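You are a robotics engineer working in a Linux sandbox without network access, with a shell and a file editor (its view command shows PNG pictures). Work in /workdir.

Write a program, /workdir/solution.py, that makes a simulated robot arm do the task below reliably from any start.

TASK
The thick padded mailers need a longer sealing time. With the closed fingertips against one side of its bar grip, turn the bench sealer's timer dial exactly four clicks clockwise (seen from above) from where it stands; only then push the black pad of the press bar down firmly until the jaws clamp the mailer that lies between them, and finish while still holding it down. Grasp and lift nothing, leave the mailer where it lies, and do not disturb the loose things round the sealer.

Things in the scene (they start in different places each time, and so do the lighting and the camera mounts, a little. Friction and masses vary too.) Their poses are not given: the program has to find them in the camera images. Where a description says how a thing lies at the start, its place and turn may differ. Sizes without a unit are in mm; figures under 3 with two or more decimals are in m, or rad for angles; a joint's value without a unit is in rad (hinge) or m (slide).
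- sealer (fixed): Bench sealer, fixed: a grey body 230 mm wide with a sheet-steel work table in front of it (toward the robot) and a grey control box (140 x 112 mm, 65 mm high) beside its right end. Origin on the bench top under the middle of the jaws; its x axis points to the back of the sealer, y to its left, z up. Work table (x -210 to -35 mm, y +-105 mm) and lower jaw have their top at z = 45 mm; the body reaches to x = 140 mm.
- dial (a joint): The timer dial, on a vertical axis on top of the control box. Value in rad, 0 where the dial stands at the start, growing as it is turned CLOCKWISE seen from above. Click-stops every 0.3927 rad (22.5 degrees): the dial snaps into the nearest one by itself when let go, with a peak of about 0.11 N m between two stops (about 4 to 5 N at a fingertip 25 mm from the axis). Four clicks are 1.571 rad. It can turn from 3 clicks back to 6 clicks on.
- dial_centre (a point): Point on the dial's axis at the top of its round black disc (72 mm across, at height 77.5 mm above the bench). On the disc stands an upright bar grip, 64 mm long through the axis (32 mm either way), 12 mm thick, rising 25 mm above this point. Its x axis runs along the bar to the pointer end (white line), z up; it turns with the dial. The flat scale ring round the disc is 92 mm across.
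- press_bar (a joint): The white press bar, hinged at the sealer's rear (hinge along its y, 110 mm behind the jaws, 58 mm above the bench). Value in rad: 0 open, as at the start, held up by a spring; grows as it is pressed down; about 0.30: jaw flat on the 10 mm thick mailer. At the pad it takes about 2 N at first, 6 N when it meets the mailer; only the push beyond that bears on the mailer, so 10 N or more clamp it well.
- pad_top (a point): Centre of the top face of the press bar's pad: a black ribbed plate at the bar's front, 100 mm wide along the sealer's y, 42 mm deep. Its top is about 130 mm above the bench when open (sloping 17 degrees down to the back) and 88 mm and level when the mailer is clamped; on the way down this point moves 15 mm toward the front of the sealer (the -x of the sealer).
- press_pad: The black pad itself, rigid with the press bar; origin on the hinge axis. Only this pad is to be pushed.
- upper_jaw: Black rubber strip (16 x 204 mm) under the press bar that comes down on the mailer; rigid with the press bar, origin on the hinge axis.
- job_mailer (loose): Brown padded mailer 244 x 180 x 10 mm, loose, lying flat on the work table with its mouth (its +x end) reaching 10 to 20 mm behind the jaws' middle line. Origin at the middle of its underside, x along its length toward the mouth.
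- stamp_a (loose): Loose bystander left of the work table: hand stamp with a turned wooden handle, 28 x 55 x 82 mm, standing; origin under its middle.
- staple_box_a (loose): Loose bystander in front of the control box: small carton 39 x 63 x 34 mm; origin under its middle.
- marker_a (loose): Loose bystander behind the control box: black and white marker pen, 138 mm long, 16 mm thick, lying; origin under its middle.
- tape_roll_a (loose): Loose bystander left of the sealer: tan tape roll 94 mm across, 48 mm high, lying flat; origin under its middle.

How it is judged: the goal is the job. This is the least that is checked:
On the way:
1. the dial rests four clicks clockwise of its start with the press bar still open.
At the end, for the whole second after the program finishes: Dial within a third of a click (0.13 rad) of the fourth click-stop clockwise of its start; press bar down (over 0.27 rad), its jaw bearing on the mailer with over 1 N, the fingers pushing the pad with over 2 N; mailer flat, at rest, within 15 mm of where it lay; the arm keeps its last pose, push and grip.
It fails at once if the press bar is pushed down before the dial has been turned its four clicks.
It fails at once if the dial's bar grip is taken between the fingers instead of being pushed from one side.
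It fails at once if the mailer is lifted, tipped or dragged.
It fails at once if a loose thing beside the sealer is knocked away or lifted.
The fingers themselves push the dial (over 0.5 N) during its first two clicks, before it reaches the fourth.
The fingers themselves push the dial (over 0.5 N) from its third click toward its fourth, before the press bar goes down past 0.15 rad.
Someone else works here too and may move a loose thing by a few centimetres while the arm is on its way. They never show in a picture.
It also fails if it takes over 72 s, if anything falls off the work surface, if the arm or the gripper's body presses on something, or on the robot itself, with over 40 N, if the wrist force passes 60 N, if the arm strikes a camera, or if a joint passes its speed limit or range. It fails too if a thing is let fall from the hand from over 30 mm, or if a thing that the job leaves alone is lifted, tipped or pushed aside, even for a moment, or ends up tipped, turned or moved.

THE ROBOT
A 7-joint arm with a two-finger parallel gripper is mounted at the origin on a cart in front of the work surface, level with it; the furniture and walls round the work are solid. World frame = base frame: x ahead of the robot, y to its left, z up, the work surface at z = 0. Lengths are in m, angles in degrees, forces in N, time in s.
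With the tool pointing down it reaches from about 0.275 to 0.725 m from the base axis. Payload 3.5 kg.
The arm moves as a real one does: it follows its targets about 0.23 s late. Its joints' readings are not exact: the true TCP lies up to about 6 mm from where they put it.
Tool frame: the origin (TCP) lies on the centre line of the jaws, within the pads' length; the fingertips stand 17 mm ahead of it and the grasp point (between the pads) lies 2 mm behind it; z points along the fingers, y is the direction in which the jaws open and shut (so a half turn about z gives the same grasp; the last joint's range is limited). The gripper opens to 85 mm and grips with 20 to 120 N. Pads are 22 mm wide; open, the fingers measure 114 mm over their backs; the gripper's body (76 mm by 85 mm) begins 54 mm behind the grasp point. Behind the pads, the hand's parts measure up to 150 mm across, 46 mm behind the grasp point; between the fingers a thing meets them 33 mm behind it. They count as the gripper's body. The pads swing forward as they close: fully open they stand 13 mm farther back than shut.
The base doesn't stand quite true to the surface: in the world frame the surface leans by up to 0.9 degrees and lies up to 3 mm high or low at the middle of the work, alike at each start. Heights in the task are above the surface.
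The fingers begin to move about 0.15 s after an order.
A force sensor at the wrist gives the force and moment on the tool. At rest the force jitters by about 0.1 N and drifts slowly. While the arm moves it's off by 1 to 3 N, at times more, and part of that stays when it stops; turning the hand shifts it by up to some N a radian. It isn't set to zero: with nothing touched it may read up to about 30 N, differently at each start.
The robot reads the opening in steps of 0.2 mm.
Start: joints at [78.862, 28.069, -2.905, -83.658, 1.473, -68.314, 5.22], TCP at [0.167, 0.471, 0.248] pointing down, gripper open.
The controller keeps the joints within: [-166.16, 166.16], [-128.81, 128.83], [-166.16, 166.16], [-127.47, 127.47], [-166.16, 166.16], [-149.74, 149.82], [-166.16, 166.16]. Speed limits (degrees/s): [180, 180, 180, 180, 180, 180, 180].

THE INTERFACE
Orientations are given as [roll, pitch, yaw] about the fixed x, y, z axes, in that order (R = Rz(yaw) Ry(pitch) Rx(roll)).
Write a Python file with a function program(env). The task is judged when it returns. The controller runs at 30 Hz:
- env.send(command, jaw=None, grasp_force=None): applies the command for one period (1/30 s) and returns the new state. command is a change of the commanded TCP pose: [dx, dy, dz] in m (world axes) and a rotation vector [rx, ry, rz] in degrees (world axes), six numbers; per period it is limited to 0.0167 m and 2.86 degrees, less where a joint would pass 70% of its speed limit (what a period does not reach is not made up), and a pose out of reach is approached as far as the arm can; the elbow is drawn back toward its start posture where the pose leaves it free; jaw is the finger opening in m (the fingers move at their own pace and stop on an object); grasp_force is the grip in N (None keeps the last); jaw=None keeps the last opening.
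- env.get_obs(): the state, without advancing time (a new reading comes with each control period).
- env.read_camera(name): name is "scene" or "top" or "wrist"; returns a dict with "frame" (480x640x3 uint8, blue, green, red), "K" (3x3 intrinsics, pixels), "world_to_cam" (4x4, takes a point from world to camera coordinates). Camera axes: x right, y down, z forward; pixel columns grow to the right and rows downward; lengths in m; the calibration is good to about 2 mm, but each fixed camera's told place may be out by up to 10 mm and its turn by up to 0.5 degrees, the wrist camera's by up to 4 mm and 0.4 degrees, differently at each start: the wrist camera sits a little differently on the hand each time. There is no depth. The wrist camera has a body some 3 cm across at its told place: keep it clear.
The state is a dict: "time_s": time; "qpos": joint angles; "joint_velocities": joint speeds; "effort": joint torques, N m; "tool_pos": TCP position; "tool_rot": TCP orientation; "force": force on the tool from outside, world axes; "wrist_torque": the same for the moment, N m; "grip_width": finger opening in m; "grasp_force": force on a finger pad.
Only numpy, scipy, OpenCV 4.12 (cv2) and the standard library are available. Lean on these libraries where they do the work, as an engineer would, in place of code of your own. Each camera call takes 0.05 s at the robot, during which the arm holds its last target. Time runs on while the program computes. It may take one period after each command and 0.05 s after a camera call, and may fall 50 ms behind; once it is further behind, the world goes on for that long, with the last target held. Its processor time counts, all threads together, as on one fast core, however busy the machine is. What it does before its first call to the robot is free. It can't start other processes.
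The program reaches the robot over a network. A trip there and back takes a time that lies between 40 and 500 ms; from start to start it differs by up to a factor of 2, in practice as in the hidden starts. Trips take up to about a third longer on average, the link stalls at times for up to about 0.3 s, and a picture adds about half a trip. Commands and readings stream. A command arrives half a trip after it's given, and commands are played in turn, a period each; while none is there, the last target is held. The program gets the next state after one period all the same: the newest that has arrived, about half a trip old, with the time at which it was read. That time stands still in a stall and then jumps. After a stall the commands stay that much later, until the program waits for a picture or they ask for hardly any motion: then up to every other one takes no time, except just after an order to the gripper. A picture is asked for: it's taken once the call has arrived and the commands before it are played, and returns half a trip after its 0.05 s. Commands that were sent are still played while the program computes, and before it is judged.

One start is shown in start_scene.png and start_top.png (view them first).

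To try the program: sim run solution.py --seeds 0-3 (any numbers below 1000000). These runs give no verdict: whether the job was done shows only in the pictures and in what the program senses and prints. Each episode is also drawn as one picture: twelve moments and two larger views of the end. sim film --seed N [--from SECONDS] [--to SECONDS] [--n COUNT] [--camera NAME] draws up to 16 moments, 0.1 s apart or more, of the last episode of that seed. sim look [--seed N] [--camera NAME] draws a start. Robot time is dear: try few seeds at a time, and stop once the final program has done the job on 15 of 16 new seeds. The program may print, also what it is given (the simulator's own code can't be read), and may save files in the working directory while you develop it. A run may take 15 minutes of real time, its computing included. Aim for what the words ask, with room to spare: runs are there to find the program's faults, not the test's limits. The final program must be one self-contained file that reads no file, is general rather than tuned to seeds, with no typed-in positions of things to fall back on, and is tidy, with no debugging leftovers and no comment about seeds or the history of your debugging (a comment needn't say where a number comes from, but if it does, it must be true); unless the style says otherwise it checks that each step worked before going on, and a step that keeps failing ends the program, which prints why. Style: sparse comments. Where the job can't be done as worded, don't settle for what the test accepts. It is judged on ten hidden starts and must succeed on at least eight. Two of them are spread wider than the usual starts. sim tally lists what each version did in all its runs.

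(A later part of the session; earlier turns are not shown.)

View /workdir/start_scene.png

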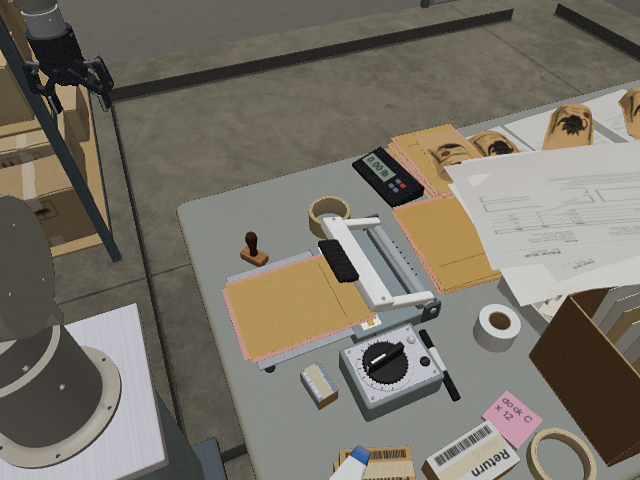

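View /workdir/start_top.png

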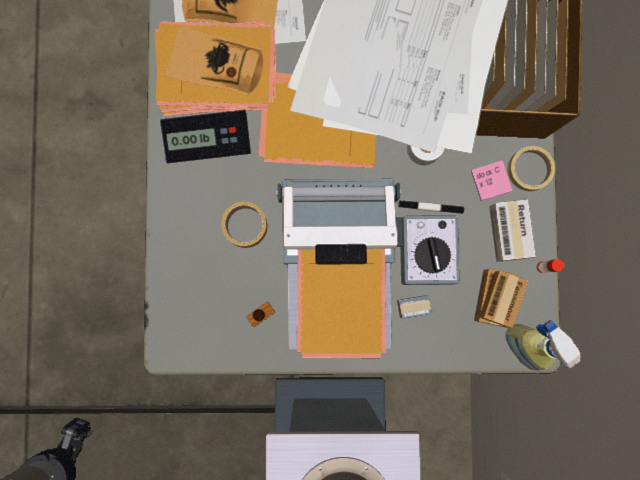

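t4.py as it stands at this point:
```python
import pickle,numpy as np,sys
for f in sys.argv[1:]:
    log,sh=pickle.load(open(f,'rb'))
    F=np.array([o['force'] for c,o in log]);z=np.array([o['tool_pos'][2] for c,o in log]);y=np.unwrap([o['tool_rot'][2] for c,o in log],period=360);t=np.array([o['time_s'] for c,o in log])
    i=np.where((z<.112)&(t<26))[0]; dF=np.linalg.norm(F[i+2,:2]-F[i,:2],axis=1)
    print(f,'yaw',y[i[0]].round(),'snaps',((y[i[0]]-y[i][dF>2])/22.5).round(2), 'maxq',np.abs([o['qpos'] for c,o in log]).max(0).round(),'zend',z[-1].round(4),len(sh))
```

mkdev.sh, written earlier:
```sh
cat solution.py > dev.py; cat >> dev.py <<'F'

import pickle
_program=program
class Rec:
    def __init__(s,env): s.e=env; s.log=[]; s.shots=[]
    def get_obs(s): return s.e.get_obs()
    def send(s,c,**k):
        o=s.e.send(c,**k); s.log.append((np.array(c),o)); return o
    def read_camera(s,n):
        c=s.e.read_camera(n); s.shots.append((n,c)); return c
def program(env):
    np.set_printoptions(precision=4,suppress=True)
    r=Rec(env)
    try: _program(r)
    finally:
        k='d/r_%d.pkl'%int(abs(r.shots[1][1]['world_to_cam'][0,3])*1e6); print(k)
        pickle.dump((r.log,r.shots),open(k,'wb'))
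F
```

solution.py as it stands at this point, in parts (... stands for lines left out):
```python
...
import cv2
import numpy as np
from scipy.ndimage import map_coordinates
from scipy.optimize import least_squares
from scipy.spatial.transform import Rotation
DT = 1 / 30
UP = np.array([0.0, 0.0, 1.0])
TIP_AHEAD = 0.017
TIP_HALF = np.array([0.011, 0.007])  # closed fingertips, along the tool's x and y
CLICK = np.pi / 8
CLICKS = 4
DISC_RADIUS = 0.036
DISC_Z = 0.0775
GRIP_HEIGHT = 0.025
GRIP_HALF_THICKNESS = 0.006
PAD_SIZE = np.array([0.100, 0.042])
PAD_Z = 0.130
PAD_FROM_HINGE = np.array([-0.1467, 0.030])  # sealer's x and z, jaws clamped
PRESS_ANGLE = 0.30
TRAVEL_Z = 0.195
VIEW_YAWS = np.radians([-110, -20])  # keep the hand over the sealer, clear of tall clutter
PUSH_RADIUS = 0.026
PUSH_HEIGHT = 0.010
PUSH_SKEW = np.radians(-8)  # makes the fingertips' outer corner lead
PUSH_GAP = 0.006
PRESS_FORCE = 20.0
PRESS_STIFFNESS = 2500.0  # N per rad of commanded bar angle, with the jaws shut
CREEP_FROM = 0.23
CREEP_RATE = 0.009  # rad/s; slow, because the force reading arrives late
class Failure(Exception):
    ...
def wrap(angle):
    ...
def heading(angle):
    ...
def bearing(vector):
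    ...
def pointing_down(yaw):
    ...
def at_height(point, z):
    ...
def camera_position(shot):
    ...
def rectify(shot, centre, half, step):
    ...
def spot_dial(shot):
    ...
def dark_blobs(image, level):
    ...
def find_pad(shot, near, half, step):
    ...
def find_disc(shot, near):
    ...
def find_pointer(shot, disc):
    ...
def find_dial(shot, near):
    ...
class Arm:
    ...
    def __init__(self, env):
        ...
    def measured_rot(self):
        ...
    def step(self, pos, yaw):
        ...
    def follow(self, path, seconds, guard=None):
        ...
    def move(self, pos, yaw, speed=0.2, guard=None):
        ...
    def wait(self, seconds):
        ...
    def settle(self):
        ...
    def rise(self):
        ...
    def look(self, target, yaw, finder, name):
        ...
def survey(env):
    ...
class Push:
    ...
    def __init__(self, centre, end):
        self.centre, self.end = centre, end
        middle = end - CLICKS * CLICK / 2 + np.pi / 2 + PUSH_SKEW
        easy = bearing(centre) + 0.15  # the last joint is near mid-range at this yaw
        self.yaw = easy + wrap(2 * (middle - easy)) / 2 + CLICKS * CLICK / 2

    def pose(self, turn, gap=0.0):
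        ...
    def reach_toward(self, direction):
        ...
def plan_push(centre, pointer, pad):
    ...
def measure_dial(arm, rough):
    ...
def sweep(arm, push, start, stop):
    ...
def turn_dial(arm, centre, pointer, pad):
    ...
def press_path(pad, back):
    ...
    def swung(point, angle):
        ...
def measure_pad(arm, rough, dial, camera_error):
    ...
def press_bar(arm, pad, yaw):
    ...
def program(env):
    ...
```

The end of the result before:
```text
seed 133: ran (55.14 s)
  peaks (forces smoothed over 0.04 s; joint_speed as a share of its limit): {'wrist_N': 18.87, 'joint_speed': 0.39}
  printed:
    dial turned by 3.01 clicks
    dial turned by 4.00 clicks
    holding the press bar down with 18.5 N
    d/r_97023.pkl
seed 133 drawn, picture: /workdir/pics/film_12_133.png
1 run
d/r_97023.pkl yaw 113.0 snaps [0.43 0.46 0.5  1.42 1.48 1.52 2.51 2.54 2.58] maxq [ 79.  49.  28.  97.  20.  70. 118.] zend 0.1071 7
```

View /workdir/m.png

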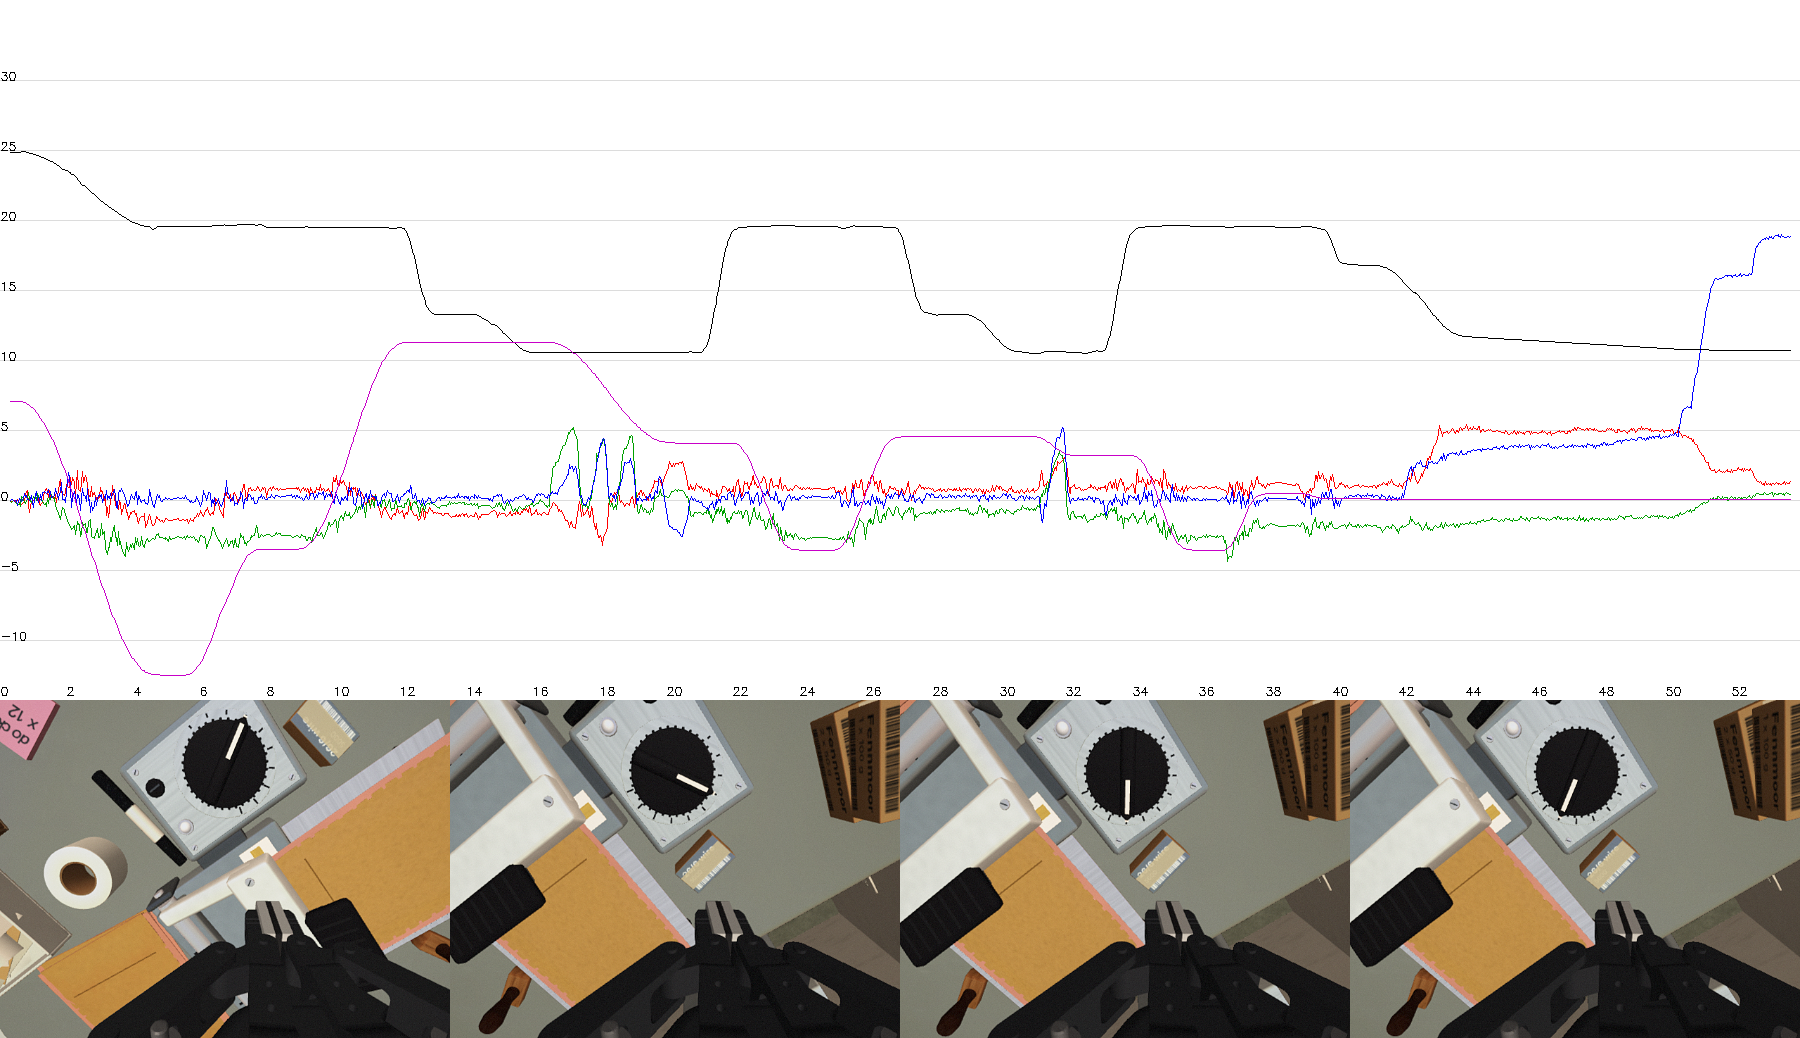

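```bash
cd /workdir; sh mkdev.sh; sed -i 's/bearing(centre) + 0.15/bearing(centre) - 0.1/' dev.py; sim run dev.py --seeds 111 | tee o.txt; f=$(grep -o 'd/r_.*pkl' o.txt); python3 t4.py $f; cp $(grep -o '/workdir/pics.*png' o.txt) m.png; cat solution.py
```

View /workdir/m.png

```text
seed 111: ran (42.45 s)
  peaks (forces smoothed over 0.04 s; joint_speed as a share of its limit): {'wrist_N': 20.89, 'joint_speed': 0.38}
  printed:
    dial turned by 4.01 clicks
    holding the press bar down with 18.9 N
    d/r_101346.pkl
seed 111 drawn, picture: /workdir/pics/film_13_111.png
1 run
d/r_101346.pkl yaw -58.0 snaps [0.6  0.63 1.4  1.44 1.49 1.54 2.42 2.46 3.4  3.43 3.46] maxq [ 79.  46.  30. 106.  20.  68. 131.] zend 0.1068 6
"""Turn the sealer's timer dial four clicks clockwise, then hold its press bar down."""
import cv2
import numpy as np
from scipy.ndimage import map_coordinates
from scipy.optimize import least_squares
from scipy.spatial.transform import Rotation

DT = 1 / 30
UP = np.array([0.0, 0.0, 1.0])

TIP_AHEAD = 0.017
TIP_HALF = np.array([0.011, 0.007])  # closed fingertips, along the tool's x and y

CLICK = np.pi / 8
CLICKS = 4
DISC_RADIUS = 0.036
DISC_Z = 0.0775
GRIP_HEIGHT = 0.025
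GRIP_HALF_THICKNESS = 0.006

PAD_SIZE = np.array([0.100, 0.042])
PAD_Z = 0.130
PAD_FROM_HINGE = np.array([-0.1467, 0.030])  # sealer's x and z, jaws clamped
PRESS_ANGLE = 0.30

TRAVEL_Z = 0.195
VIEW_YAWS = np.radians([-110, -20])  # keep the hand over the sealer, clear of tall clutter
PUSH_RADIUS = 0.026
PUSH_HEIGHT = 0.010
PUSH_SKEW = np.radians(-8)  # makes the fingertips' outer corner lead
PUSH_GAP = 0.006

PRESS_FORCE = 20.0
PRESS_STIFFNESS = 2500.0  # N per rad of commanded bar angle, with the jaws shut
CREEP_FROM = 0.23
CREEP_RATE = 0.009  # rad/s; slow, because the force reading arrives late


class Failure(Exception):
    pass


def wrap(angle):
    return (angle + np.pi) % (2 * np.pi) - np.pi


def heading(angle):
    return np.array([np.cos(angle), np.sin(angle), 0.0])


def bearing(vector):
    return np.arctan2(vector[1], vector[0])


def pointing_down(yaw):
    return Rotation.from_euler("xyz", [np.pi, 0.0, yaw])


def at_height(point, z):
    return np.array([point[0], point[1], z])


# Vision

def camera_position(shot):
    return np.linalg.inv(shot["world_to_cam"])[:3, 3]


def rectify(shot, centre, half, step):
    """Brightness on the level plane through centre; rows run along x, columns along y."""
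    ticks = np.arange(-half, half + step / 2, step)
    origin = centre - [half, half, 0.0]
    plane = np.array([[0, step, origin[0]], [step, 0, origin[1]], [0, 0, origin[2]], [0, 0, 1]])
    homography = shot["K"] @ shot["world_to_cam"][:3] @ plane
    blue, green, red = cv2.split(shot["frame"])
    image = cv2.warpPerspective(
        cv2.max(cv2.max(blue, green), red), homography, (len(ticks), len(ticks)),
        flags=cv2.INTER_LINEAR | cv2.WARP_INVERSE_MAP, borderValue=128)
    return image.astype(np.float32), ticks


def spot_dial(shot):
    """Rough dial centre: the best dark disc on a light ground within the arm's reach."""
    centre, step, n = np.array([0.48, 0.0, DISC_Z]), 0.002, 25
    image, ticks = rectify(shot, centre, 0.45, step)
    radius = step * np.hypot(*np.mgrid[-n:n + 1, -n:n + 1])
    score = cv2.matchTemplate(image, np.float32(radius > DISC_RADIUS), cv2.TM_CCOEFF_NORMED,
                              mask=np.float32(radius < n * step))
    x, y = np.meshgrid(centre[0] + ticks[n:-n], centre[1] + ticks[n:-n], indexing="ij")
    score[~np.isfinite(score) | (np.abs(np.hypot(x, y) - 0.52) > 0.26)] = 0
    best = np.unravel_index(score.argmax(), score.shape)
    return np.array([x[best], y[best], DISC_Z]) if score[best] > 0.65 else None


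def dark_blobs(image, level):
    mask = cv2.morphologyEx(np.uint8(image < level), cv2.MORPH_OPEN, np.ones((5, 5), np.uint8))
    return cv2.findContours(mask, cv2.RETR_LIST, cv2.CHAIN_APPROX_NONE)[0]


def find_pad(shot, near, half, step):
    """Centre of the pad's top and the direction of its long side (modulo a half turn)."""
    image, ticks = rectify(shot, near, half, step)
    best, best_misfit = None, 0.35
    for level in np.percentile(image, 95) * np.array([0.25, 0.35, 0.45, 0.55, 0.65]):
        for blob in dark_blobs(image, level):
            (col, row), (a, b), turn = cv2.minAreaRect(blob)
            size = step * np.array([max(a, b), min(a, b)])
            fill = cv2.contourArea(blob) / max(a * b, 1)
            misfit = np.abs(size / PAD_SIZE - 1).sum() + 1 - fill
            if misfit < best_misfit:
                centre = near + [ticks[0] + step * row, ticks[0] + step * col, 0]
                best, best_misfit = (centre, np.radians(90 * (a > b) - turn)), misfit
    return best


def find_disc(shot, near):
    """Centre of the dial's disc, seen from straight above; its height follows from its size."""
    step = 0.0005
    image, ticks = rectify(shot, near, 0.08, step)
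    circles = []
    for level in np.percentile(image, 80) * np.array([0.5, 0.65, 0.8]):  # the disc is glossy
        for blob in dark_blobs(image, level):
            (col, row), size, _ = cv2.minAreaRect(blob)
            area = cv2.contourArea(blob) * step ** 2 / (np.pi * DISC_RADIUS ** 2)
            if 0.8 < area < 1.35 and max(size) < 1.2 * min(size):
                circles.append((max(size) / min(size), row, col))
    if not circles:
        return None
    centre = ticks[0] + step * np.array(min(circles)[1:])

    angles = np.linspace(0, 2 * np.pi, 360, endpoint=False)
    rays = np.c_[np.cos(angles), np.sin(angles)]
    radii = np.arange(0.031, 0.044, 0.0001)
    points = centre + rays[:, None] * radii[:, None]
    profiles = map_coordinates(image, np.moveaxis((points - ticks[0]) / step, 2, 0), order=1)
    outside = profiles > (np.median(profiles[:, 0]) + np.median(profiles[:, -1])) / 2
    good = outside.any(1) & ~outside[:, 0]
    if good.mean() < 0.7:
        return None
    rim = points[good, outside.argmax(1)[good]]
    fit = least_squares(lambda c: np.linalg.norm(rim - c[:2], axis=1) - c[2],
                        [*centre, DISC_RADIUS], loss="cauchy", f_scale=0.001)
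    if np.median(np.abs(fit.fun)) > 0.0012:
        return None
    radius = fit.x[2] + np.percentile(fit.fun, 25)  # between the knurls
    eye = camera_position(shot)
    return eye + (near + [*fit.x[:2], 0] - eye) * DISC_RADIUS / radius


def find_pointer(shot, disc):
    """World direction of the white line on the bar grip."""
    step = 0.00025
    image, ticks = rectify(shot, disc + GRIP_HEIGHT * UP, 0.03, step)
    grid = np.dstack(np.meshgrid(ticks, ticks, indexing="ij"))
    inside = np.linalg.norm(grid, axis=2) < 0.028
    level = np.median(image[inside]) * 0.35 + np.percentile(image[inside], 99) * 0.65
    count, labels = cv2.connectedComponents(np.uint8(inside & (image > level)))
    for label in range(1, count):
        points = grid[labels == label]
        if not 30e-6 < len(points) * step ** 2 < 160e-6:
            continue
        spread, axes = np.linalg.eigh(np.cov(points.T))
        middle = points.mean(0)
        angle = bearing(axes[:, 1] * np.sign(axes[:, 1] @ middle))
        if spread[1] > 9 * spread[0] and abs(wrap(angle - bearing(middle))) < 0.15:
            return angle
    return None


def find_dial(shot, near):
    disc = find_disc(shot, near)
    pointer = None if disc is None else find_pointer(shot, disc)
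    return None if pointer is None else (disc, pointer)


# Motion

class Arm:
    """Keeps the commanded pose: a TCP position and a yaw, the tool pointing down."""

    def __init__(self, env):
        self.env = env
        self.obs = env.get_obs()
        self.pos = np.array(self.obs["tool_pos"])
        self.rot = self.measured_rot()
        self.yaw = np.radians(self.obs["tool_rot"][2])
        self.camera_offset = self.rot.inv().apply(
            camera_position(env.read_camera("wrist")) - self.pos)

    def measured_rot(self):
        return Rotation.from_euler("xyz", self.obs["tool_rot"], degrees=True)

    def step(self, pos, yaw):
        rot = pointing_down(yaw)
        turn = (rot * self.rot.inv()).as_rotvec(degrees=True)
        self.obs = self.env.send(np.r_[pos - self.pos, turn], jaw=0.0, grasp_force=60)
        self.pos, self.yaw, self.rot = np.array(pos), yaw, rot

    def follow(self, path, seconds, guard=None):
        """Play path(0..1) -> (pos, yaw); False if the force changed by more than guard."""
        rest = np.array(self.obs["force"])
        n = max(int(seconds / DT), 8)
        for i in range(1, n + 1):
            self.step(*path(0.5 - 0.5 * np.cos(np.pi * i / n)))
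            if guard and np.linalg.norm(self.obs["force"] - rest) > guard:
                return False
        return True

    def move(self, pos, yaw, speed=0.2, guard=None):
        pos0, yaw0 = self.pos, self.yaw
        seconds = max(np.linalg.norm(pos - pos0) / speed, abs(yaw - yaw0) / 0.9) + 0.25
        return self.follow(lambda u: (pos0 + u * (pos - pos0), yaw0 + u * (yaw - yaw0)),
                           seconds, guard)

    def wait(self, seconds):
        """Hold the pose and return the mean force."""
        forces = []
        for _ in range(round(seconds / DT)):
            self.step(self.pos, self.yaw)
            forces.append(self.obs["force"])
        return np.mean(forces, axis=0)

    def settle(self):
        """Wait for the arm to arrive in free space, and take its reading as the commanded pose."""
        anchor = self.obs
        for _ in range(150):
            self.wait(DT)
            pos = self.obs["tool_pos"]
            arrived = (np.linalg.norm(pos - self.pos) < 0.004
                       and (self.measured_rot() * self.rot.inv()).magnitude() < 0.01)
            if not arrived or np.linalg.norm(pos - anchor["tool_pos"]) > 0.0003:
                anchor = self.obs
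            elif self.obs["time_s"] - anchor["time_s"] > 0.2:
                self.pos = np.array(pos)
                return
        raise Failure("the arm did not reach its target")

    def rise(self):
        self.move(at_height(self.pos, TRAVEL_Z), self.yaw, speed=0.12)

    def look(self, target, yaw, finder, name):
        """Run finder on a wrist picture taken from straight above target."""
        for lift in (0.0, 0.015, 0.04):
            offset = pointing_down(yaw).apply(self.camera_offset)
            self.move(at_height(target - offset, TRAVEL_Z + lift), yaw)
            self.settle()
            found = finder(self.env.read_camera("wrist"), target)
            if found is not None:
                return found
        raise Failure(f"the wrist camera cannot make out the {name}")


# The job

def survey(env):
    """Rough places of the dial and the pad."""
    for _ in range(3):
        shot = env.read_camera("top")
        dial = spot_dial(shot)
        pad = None if dial is None else find_pad(shot, at_height(dial, PAD_Z), 0.26, 0.002)
        if pad is not None:
            return dial, pad[0]
    raise Failure("the top camera cannot find the dial and the pad")


class Push:
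    """Hand poses that keep the fingertips against the trailing side of one end of the grip."""

    def __init__(self, centre, end):
        self.centre, self.end = centre, end
        middle = end - CLICKS * CLICK / 2 + np.pi / 2 + PUSH_SKEW
        easy = bearing(centre) + 0.15  # the last joint is near mid-range at this yaw
        self.yaw = easy + wrap(2 * (middle - easy)) / 2 + CLICKS * CLICK / 2

    def pose(self, turn, gap=0.0):
        bar = self.end - turn
        corner = (self.centre + PUSH_RADIUS * heading(bar)
                  + (GRIP_HALF_THICKNESS + gap) * heading(bar + np.pi / 2))
        tip = (corner + TIP_HALF[0] * heading(bar + np.pi / 2 + PUSH_SKEW)
               - TIP_HALF[1] * heading(bar + PUSH_SKEW))
        return tip + (PUSH_HEIGHT + TIP_AHEAD) * UP, self.yaw - turn

    def reach_toward(self, direction):
        """How far the finger links stand out from the dial's axis along direction."""
        poses = [self.pose(turn) for turn in np.linspace(0, CLICKS * CLICK, 9)]
        return max((pos - self.centre) @ direction + 0.04 * abs(heading(yaw + np.pi / 2) @ direction)
                   for pos, yaw in poses)


def plan_push(centre, pointer, pad):
    """Take the end of the grip that keeps the hand farther from the press bar."""
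    toward_bar = heading(bearing(pad - centre))
    return min((Push(centre, end) for end in (pointer, pointer + np.pi)),
               key=lambda push: push.reach_toward(toward_bar))


def measure_dial(arm, rough):
    """Two views a quarter turn apart separate the dial's place from the camera's mounting error."""
    yaw_a, yaw_b = bearing(rough) + VIEW_YAWS
    seen_a, pointer_a = arm.look(rough, yaw_a, find_dial, "dial")
    seen_b, pointer_b = arm.look(seen_a, yaw_b, find_dial, "dial")
    change = pointing_down(yaw_a).as_matrix() - pointing_down(yaw_b).as_matrix()
    error = np.r_[np.linalg.solve(change[:2, :2], (seen_a - seen_b)[:2]), 0.0]
    if np.linalg.norm(error) > 0.012 or abs(wrap(pointer_b - pointer_a)) > 0.08:
        raise Failure("the two views of the dial disagree")
    centre = at_height(seen_a - pointing_down(yaw_a).apply(error), (seen_a[2] + seen_b[2]) / 2)
    return centre, pointer_a + wrap(pointer_b - pointer_a) / 2, error


def sweep(arm, push, start, stop):
    """Lower the fingertips beside the grip, push it from start to stop, and lift them out."""
    entry, yaw = push.pose(start, PUSH_GAP)
    arm.move(at_height(entry, TRAVEL_Z), yaw)
    arm.move(entry + (GRIP_HEIGHT + 0.002) * UP, yaw, speed=0.1)
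    arm.settle()
    if arm.move(entry, yaw, speed=0.02, guard=8):
        arm.move(*push.pose(start), speed=0.02)
        if arm.follow(lambda u: push.pose(start + u * (stop - start)),
                      0.5 + (stop - start) / 0.4, guard=25):
            arm.wait(0.4)
        arm.move(*push.pose(push.yaw - arm.yaw, PUSH_GAP), speed=0.02)
    arm.rise()


def turn_dial(arm, centre, pointer, pad):
    push = plan_push(centre, pointer, pad)
    clicks, aim = 0, CLICKS - 0.05
    for _ in range(3):
        sweep(arm, push, clicks * CLICK, aim * CLICK)
        _, now = arm.look(centre, bearing(centre) + VIEW_YAWS[1], find_dial, "dial")
        turned = wrap(pointer - now) / CLICK
        print(f"dial turned by {turned:.2f} clicks")
        clicks = round(turned)
        if abs(turned - CLICKS) < 0.25:
            return
        if clicks > CLICKS:
            raise Failure("the dial went past its fourth click")
        if clicks == CLICKS - 1:
            aim += 0.4
    raise Failure("the dial does not reach its fourth click")


def press_path(pad, back):
    """TCP position against bar angle, the fingertips' front edge riding on one spot of the pad."""
    def swung(point, angle):
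        c, s = np.cos(PRESS_ANGLE - angle), np.sin(PRESS_ANGLE - angle)
        return (c * point[0] + s * point[1]) * back + (c * point[1] - s * point[0]) * UP

    hinge = pad - swung(PAD_FROM_HINGE, 0.0)
    edge = PAD_FROM_HINGE - [TIP_HALF[0], 0.0]
    return lambda angle: hinge + swung(edge, angle) + TIP_HALF[0] * back + TIP_AHEAD * UP


def measure_pad(arm, rough, dial, camera_error):
    """Centre of the pad's top and the yaw of the sealer."""
    rough = at_height(rough, dial[2] + PAD_Z - DISC_Z)
    view_yaw = bearing(rough)
    pad, long_side = arm.look(
        rough, view_yaw, lambda shot, near: find_pad(shot, near, 0.1, 0.0005), "pad")
    pad = pad - pointing_down(view_yaw).apply(camera_error)
    left = heading(long_side) * np.sign(heading(long_side) @ (pad - dial))
    return pad, wrap(bearing(left) - np.pi / 2)


def press_bar(arm, pad, yaw):
    path = press_path(pad, heading(yaw))
    above = -0.12
    arm.move(at_height(path(above), TRAVEL_Z), yaw)
    arm.move(path(above), yaw, speed=0.1)
    arm.settle()
    rest = arm.wait(0.2)[2]
    if not arm.follow(lambda u: (path(above + u * (CREEP_FROM - above)), yaw), 2.5, guard=18):
        arm.rise()
        raise Failure("the press bar is blocked on its way down")

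    angle = CREEP_FROM
    while arm.obs["force"][2] - rest < 0.55 * PRESS_FORCE:
        angle += CREEP_RATE * DT
        if angle > PRESS_ANGLE + 0.08:
            arm.rise()
            raise Failure("the jaws do not meet the mailer")
        arm.step(path(angle), yaw)

    for _ in range(5):
        arm.wait(1.1)
        force = arm.wait(0.2)[2] - rest
        if abs(force - PRESS_FORCE) < 4:
            print(f"holding the press bar down with {force:.1f} N")
            return
        angle += np.clip((PRESS_FORCE - force) / PRESS_STIFFNESS, -0.01, 0.005)
        arm.step(path(angle), yaw)
    raise Failure("the push on the pad does not settle")


def program(env):
    try:
        arm = Arm(env)
        rough_dial, rough_pad = survey(env)
        dial, pointer, camera_error = measure_dial(arm, rough_dial)
        turn_dial(arm, dial, pointer, rough_pad)
        press_bar(arm, *measure_pad(arm, rough_pad, dial, camera_error))
    except Failure as failure:
        print(f"Stopped: {failure}")
```

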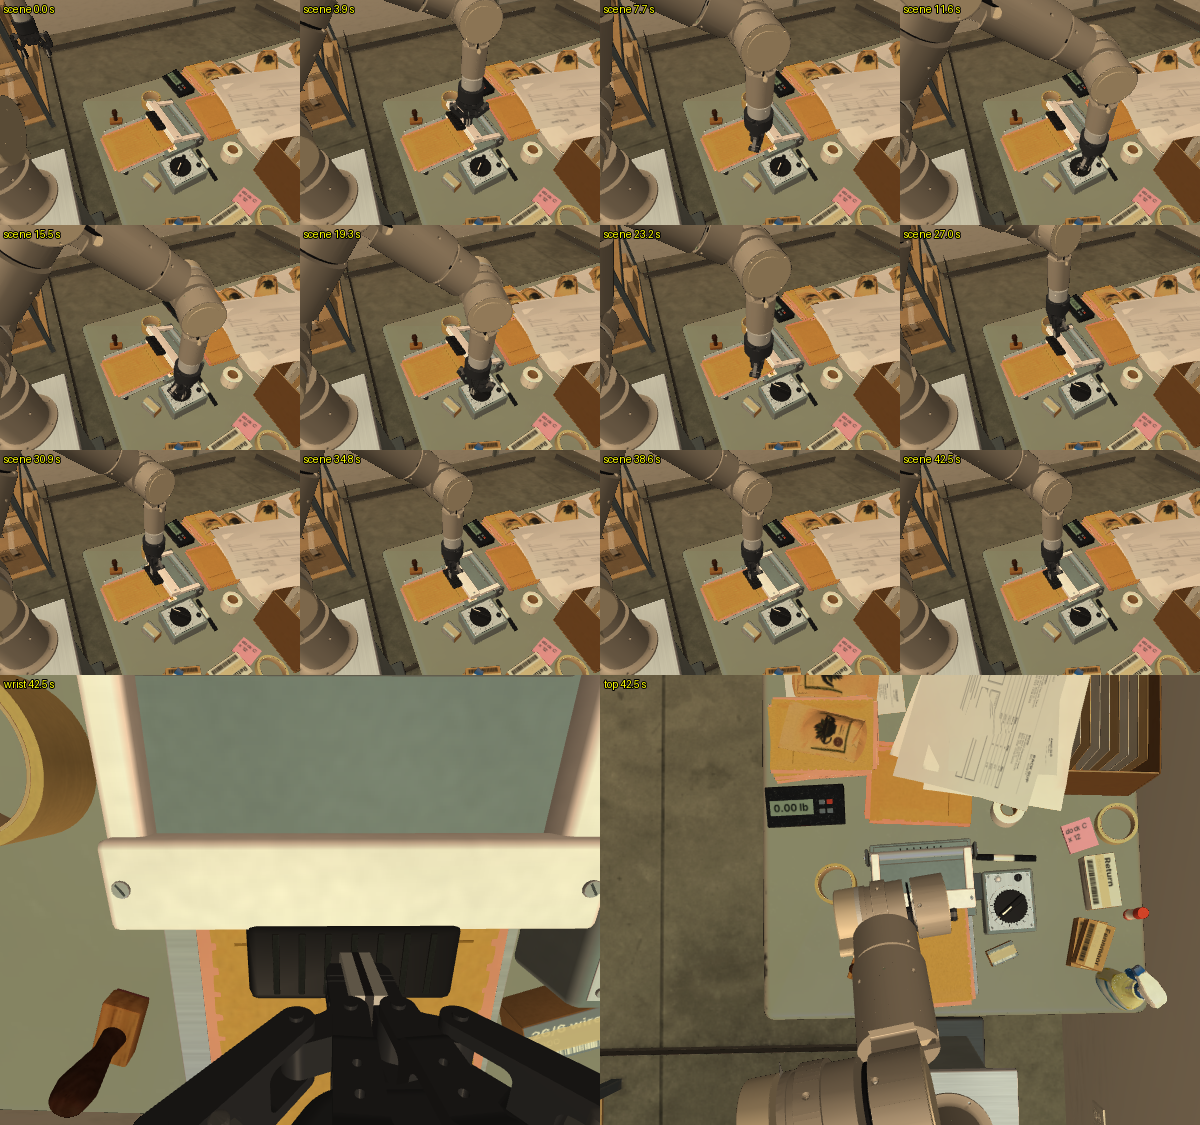

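```bash
cd /workdir; python3 - <<'E'
s=open('solution.py').read()
a='''    arm.settle()
    if arm.move(entry'''
assert s.count(a)==1
s=s.replace(a,'''    arm.settle()
    if arm.obs["grip_width"] > 0.002:
        raise Failure("the fingers did not close")
    if arm.move(entry''')
open('solution.py','w').write(s)
E
sim run solution.py --seeds 2000-2007
```

```text
seed 2000: ran (42.38 s)
  peaks (forces smoothed over 0.04 s; joint_speed as a share of its limit): {'wrist_N': 18.85, 'joint_speed': 0.39}
  printed:
    dial turned by 4.00 clicks
    holding the press bar down with 18.7 N
seed 2001: ran (43.96 s)
  peaks (forces smoothed over 0.04 s; joint_speed as a share of its limit): {'wrist_N': 18.96, 'joint_speed': 0.39}
  printed:
    dial turned by 4.00 clicks
    holding the press bar down with 18.8 N
seed 2002: ran (40.1 s)
  peaks (forces smoothed over 0.04 s; joint_speed as a share of its limit): {'wrist_N': 17.94, 'joint_speed': 0.39}
  printed:
    dial turned by 4.01 clicks
    holding the press bar down with 18.1 N
seed 2003: ran (39.21 s)
  peaks (forces smoothed over 0.04 s; joint_speed as a share of its limit): {'wrist_N': 19.19, 'joint_speed': 0.39}
  printed:
    dial turned by 4.00 clicks
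    holding the press bar down with 19.0 N
seed 2004: ran (39.68 s)
  peaks (forces smoothed over 0.04 s; joint_speed as a share of its limit): {'wrist_N': 18.72, 'joint_speed': 0.39}
  printed:
    dial turned by 4.01 clicks
    holding the press bar down with 18.5 N
seed 2005: ran (41.4 s)
  peaks (forces smoothed over 0.04 s; joint_speed as a share of its limit): {'wrist_N': 18.86, 'joint_speed': 0.39}
  printed:
    dial turned by 3.99 clicks
    holding the press bar down with 18.6 N
seed 2006: ran (42.76 s)
  peaks (forces smoothed over 0.04 s; joint_speed as a share of its limit): {'wrist_N': 18.68, 'joint_speed': 0.39}
  printed:
    dial turned by 4.00 clicks
    holding the press bar down with 18.5 N
seed 2007: ran (41.14 s)
  peaks (forces smoothed over 0.04 s; joint_speed as a share of its limit): {'wrist_N': 19.18, 'joint_speed': 0.39}
  printed:
    dial turned by 4.00 clicks
    holding the press bar down with 18.8 N
seed 2000 drawn, picture: /workdir/pics/film_21_2000.png
seed 2001 drawn, picture: /workdir/pics/film_21_2001.png
seed 2002 drawn, picture: /workdir/pics/film_21_2002.png
seed 2003 drawn, picture: /workdir/pics/film_21_2003.png
seed 2004 drawn, picture: /workdir/pics/film_21_2004.png
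seed 2005 drawn, picture: /workdir/pics/film_21_2005.png
seed 2006 drawn, picture: /workdir/pics/film_21_2006.png
seed 2007 drawn, picture: /workdir/pics/film_21_2007.png
8 run
```

```bash
cd /workdir; sim run solution.py --seeds 2008-2015 | grep -v drawn; python3 - <<'E'
import cv2,glob,numpy as np
for b in (0,1):
    T=[]
    for s in range(2000+8*b,2008+8*b):
        f=cv2.imread(glob.glob(f'pics/film_*_{s}.png')[0])
        a=f[:225,:300];e=f[450:675,900:]
        T.append(np.hstack([a,e,cv2.resize(f[675:,:600],(300,225))]))
    cv2.imwrite(f'e{b}.png',np.vstack([np.hstack(T[i:i+2]) for i in range(0,8,2)]))
E
sim tally
```

View /workdir/e0.png

View /workdir/e1.png

```text
seed 2008: ran (44.78 s)
  peaks (forces smoothed over 0.04 s; joint_speed as a share of its limit): {'wrist_N': 18.58, 'joint_speed': 0.38}
  printed:
    dial turned by 4.00 clicks
    holding the press bar down with 18.6 N
seed 2009: ran (40.1 s)
  peaks (forces smoothed over 0.04 s; joint_speed as a share of its limit): {'wrist_N': 16.21, 'joint_speed': 0.39}
  printed:
    dial turned by 4.00 clicks
    holding the press bar down with 16.0 N
seed 2010: ran (42.87 s)
  peaks (forces smoothed over 0.04 s; joint_speed as a share of its limit): {'wrist_N': 18.13, 'joint_speed': 0.39}
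  printed:
    dial turned by 4.00 clicks
    holding the press bar down with 18.1 N
seed 2011: ran (42.68 s)
  peaks (forces smoothed over 0.04 s; joint_speed as a share of its limit): {'wrist_N': 18.6, 'joint_speed': 0.39}
  printed:
    dial turned by 4.00 clicks
    holding the press bar down with 18.4 N
seed 2012: ran (41.56 s)
  peaks (forces smoothed over 0.04 s; joint_speed as a share of its limit): {'wrist_N': 16.47, 'joint_speed': 0.38}
  printed:
    dial turned by 4.01 clicks
    holding the press bar down with 16.1 N
seed 2013: ran (42.93 s)
  peaks (forces smoothed over 0.04 s; joint_speed as a share of its limit): {'wrist_N': 19.38, 'joint_speed': 0.39}
  printed:
    dial turned by 4.02 clicks
    holding the press bar down with 18.9 N
seed 2014: ran (40.33 s)
  peaks (forces smoothed over 0.04 s; joint_speed as a share of its limit): {'wrist_N': 18.41, 'joint_speed': 0.38}
  printed:
    dial turned by 4.00 clicks
    holding the press bar down with 18.3 N
seed 2015: ran (43.79 s)
  peaks (forces smoothed over 0.04 s; joint_speed as a share of its limit): {'wrist_N': 18.86, 'joint_speed': 0.39}
  printed:
    dial turned by 4.00 clicks
    holding the press bar down with 18.5 N
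8 run
version 1, probe0.py: 1 runs, on seeds 0; peak wrist force 0 N, highest fall 0 mm, largest shift of a thing to be left alone 0 mm
version 2, probe1.py: 1 runs, on seeds 5; peak wrist force 1 N, highest fall 0 mm, largest shift of a thing to be left alone 0 mm
version 3, dev.py: 1 runs, on seeds 0; peak wrist force 0 N, highest fall 0 mm, largest shift of a thing to be left alone 0 mm
version 4, dev.py: 1 runs, on seeds 0; peak wrist force 29 N, highest fall 0 mm, largest shift of a thing to be left alone 2 mm
version 5, dev.py: 3 runs, on seeds 1-3; peak wrist force 18 N, highest fall 0 mm, largest shift of a thing to be left alone 2 mm
version 6, dev.py: 3 runs, on seeds 5-7; peak wrist force 19 N, highest fall 0 mm, largest shift of a thing to be left alone 2 mm
version 7, dev.py: 1 runs, on seeds 111; peak wrist force 7 N, highest fall 0 mm, largest shift of a thing to be left alone 0 mm
version 8, dev.py: 1 runs, on seeds 133; peak wrist force 19 N, highest fall 0 mm, largest shift of a thing to be left alone 2 mm
version 9, dev.py: 1 runs, on seeds 111; peak wrist force 21 N, highest fall 0 mm, largest shift of a thing to be left alone 2 mm
version 10, solution.py as it stands: 16 runs, on seeds 2000-2015; peak wrist force 19 N, highest fall 0 mm, largest shift of a thing to be left alone 2 mm
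```

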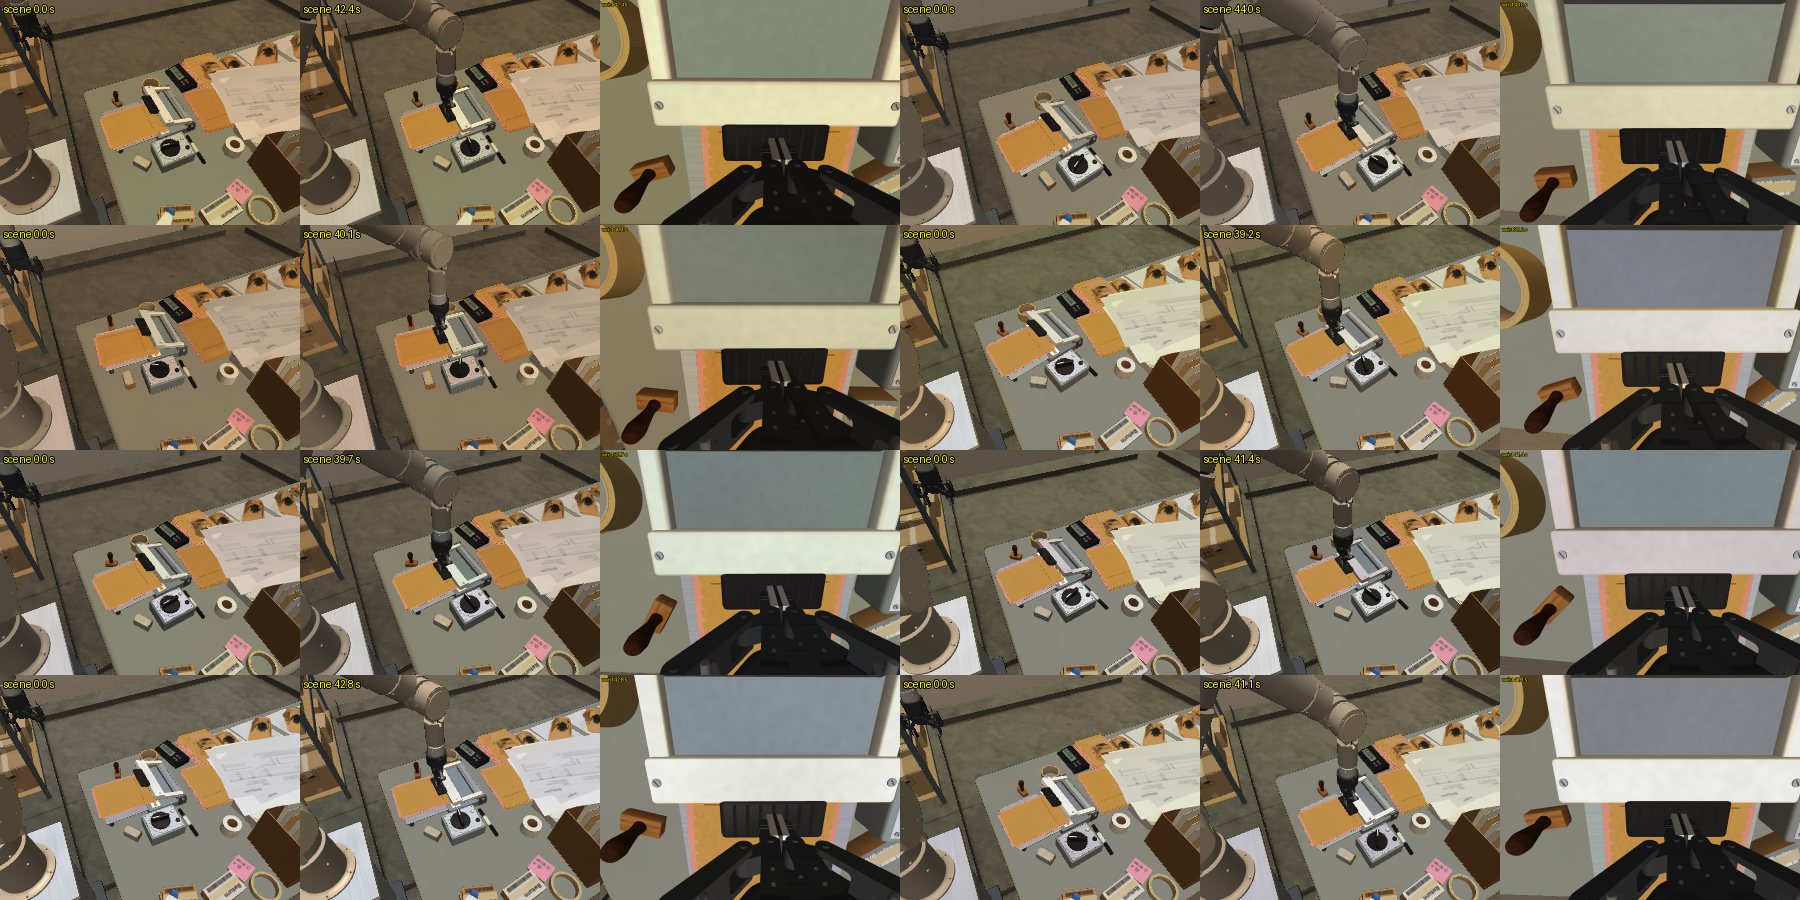

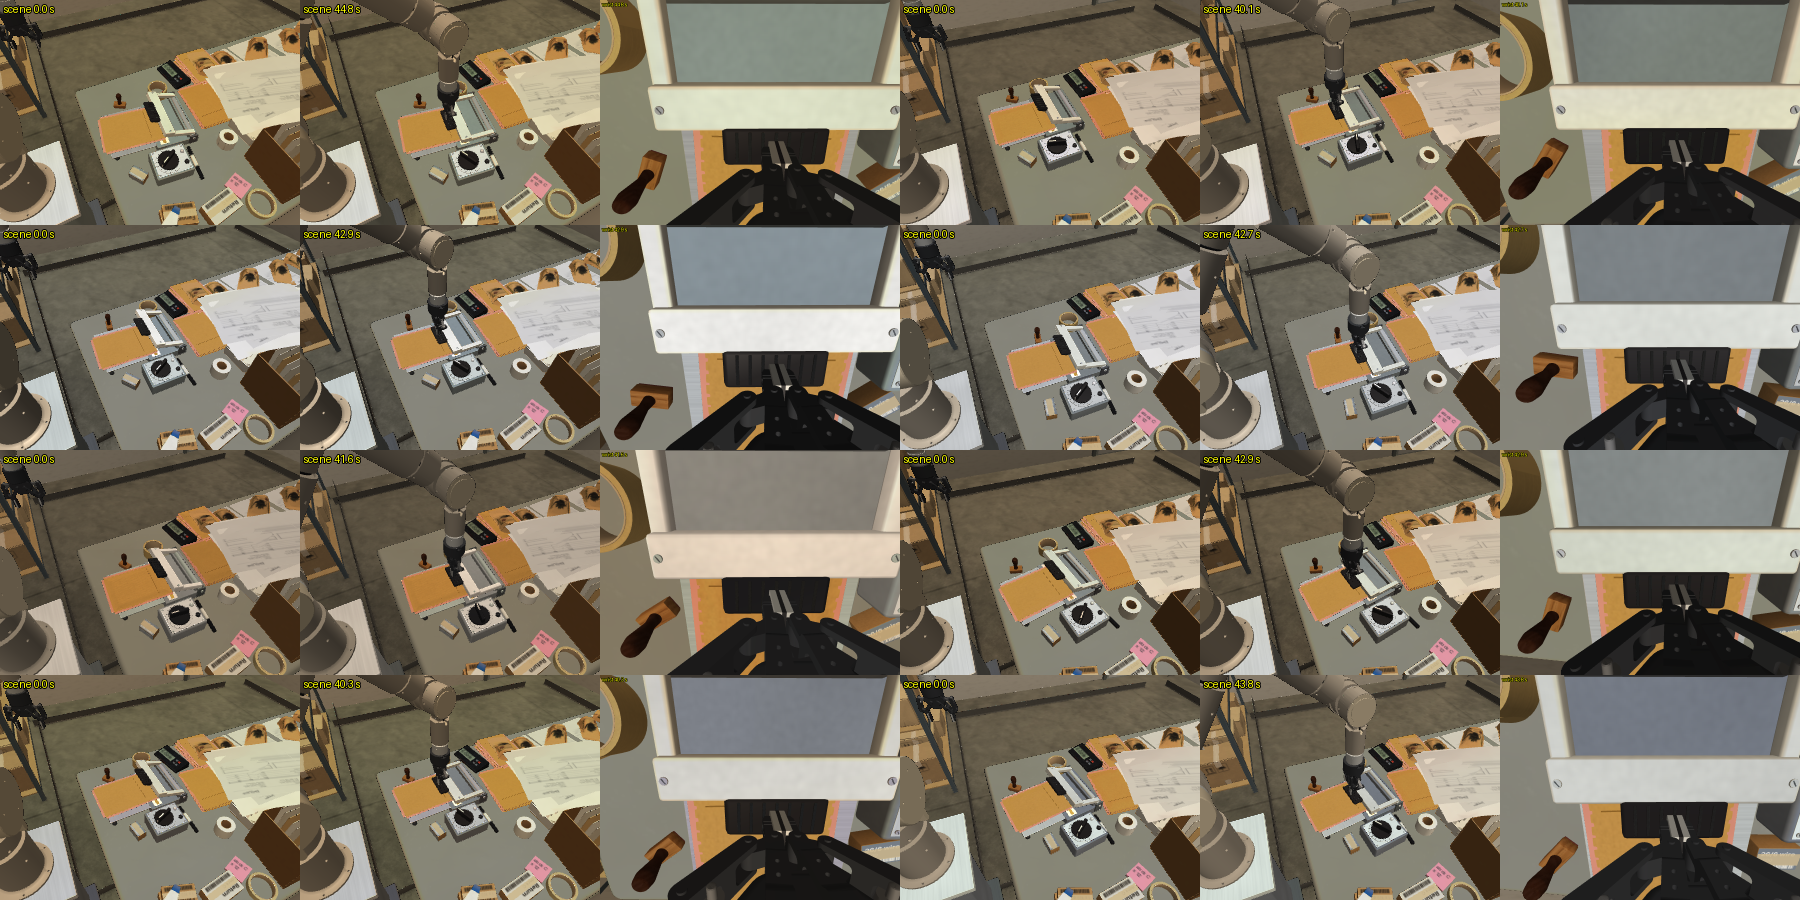

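```bash
cd /workdir; sim film --seed 2015 --from 36 --to 43.7 --n 2 --camera scene | tee o.txt; python3 - <<'E'
import cv2,re,numpy as np,glob
f=cv2.imread(re.search(r'/workdir\S+png',open('o.txt').read()).group());print(f.shape)
h=f.shape[0];w=h*4//3
a,b=f[:,:w],f[:,w:2*w]
d=np.clip(cv2.absdiff(a,b).astype(int)*4,0,255).astype(np.uint8)
cv2.imwrite('m.png',cv2.resize(np.hstack([a,b,d]),(1920,480),interpolation=cv2.INTER_CUBIC))
E
```

View /workdir/m.png

```text
picture: /workdir/pics/part_2_2015.png
(450, 1200, 3)
```

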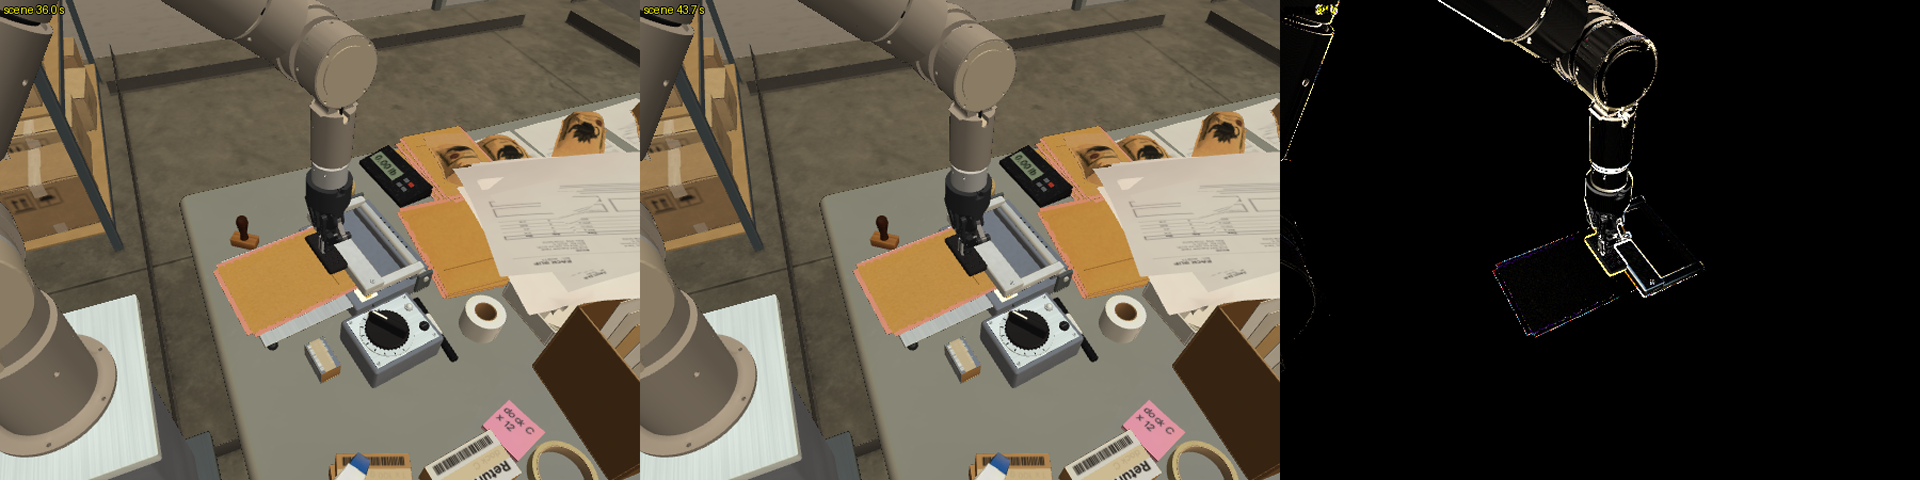

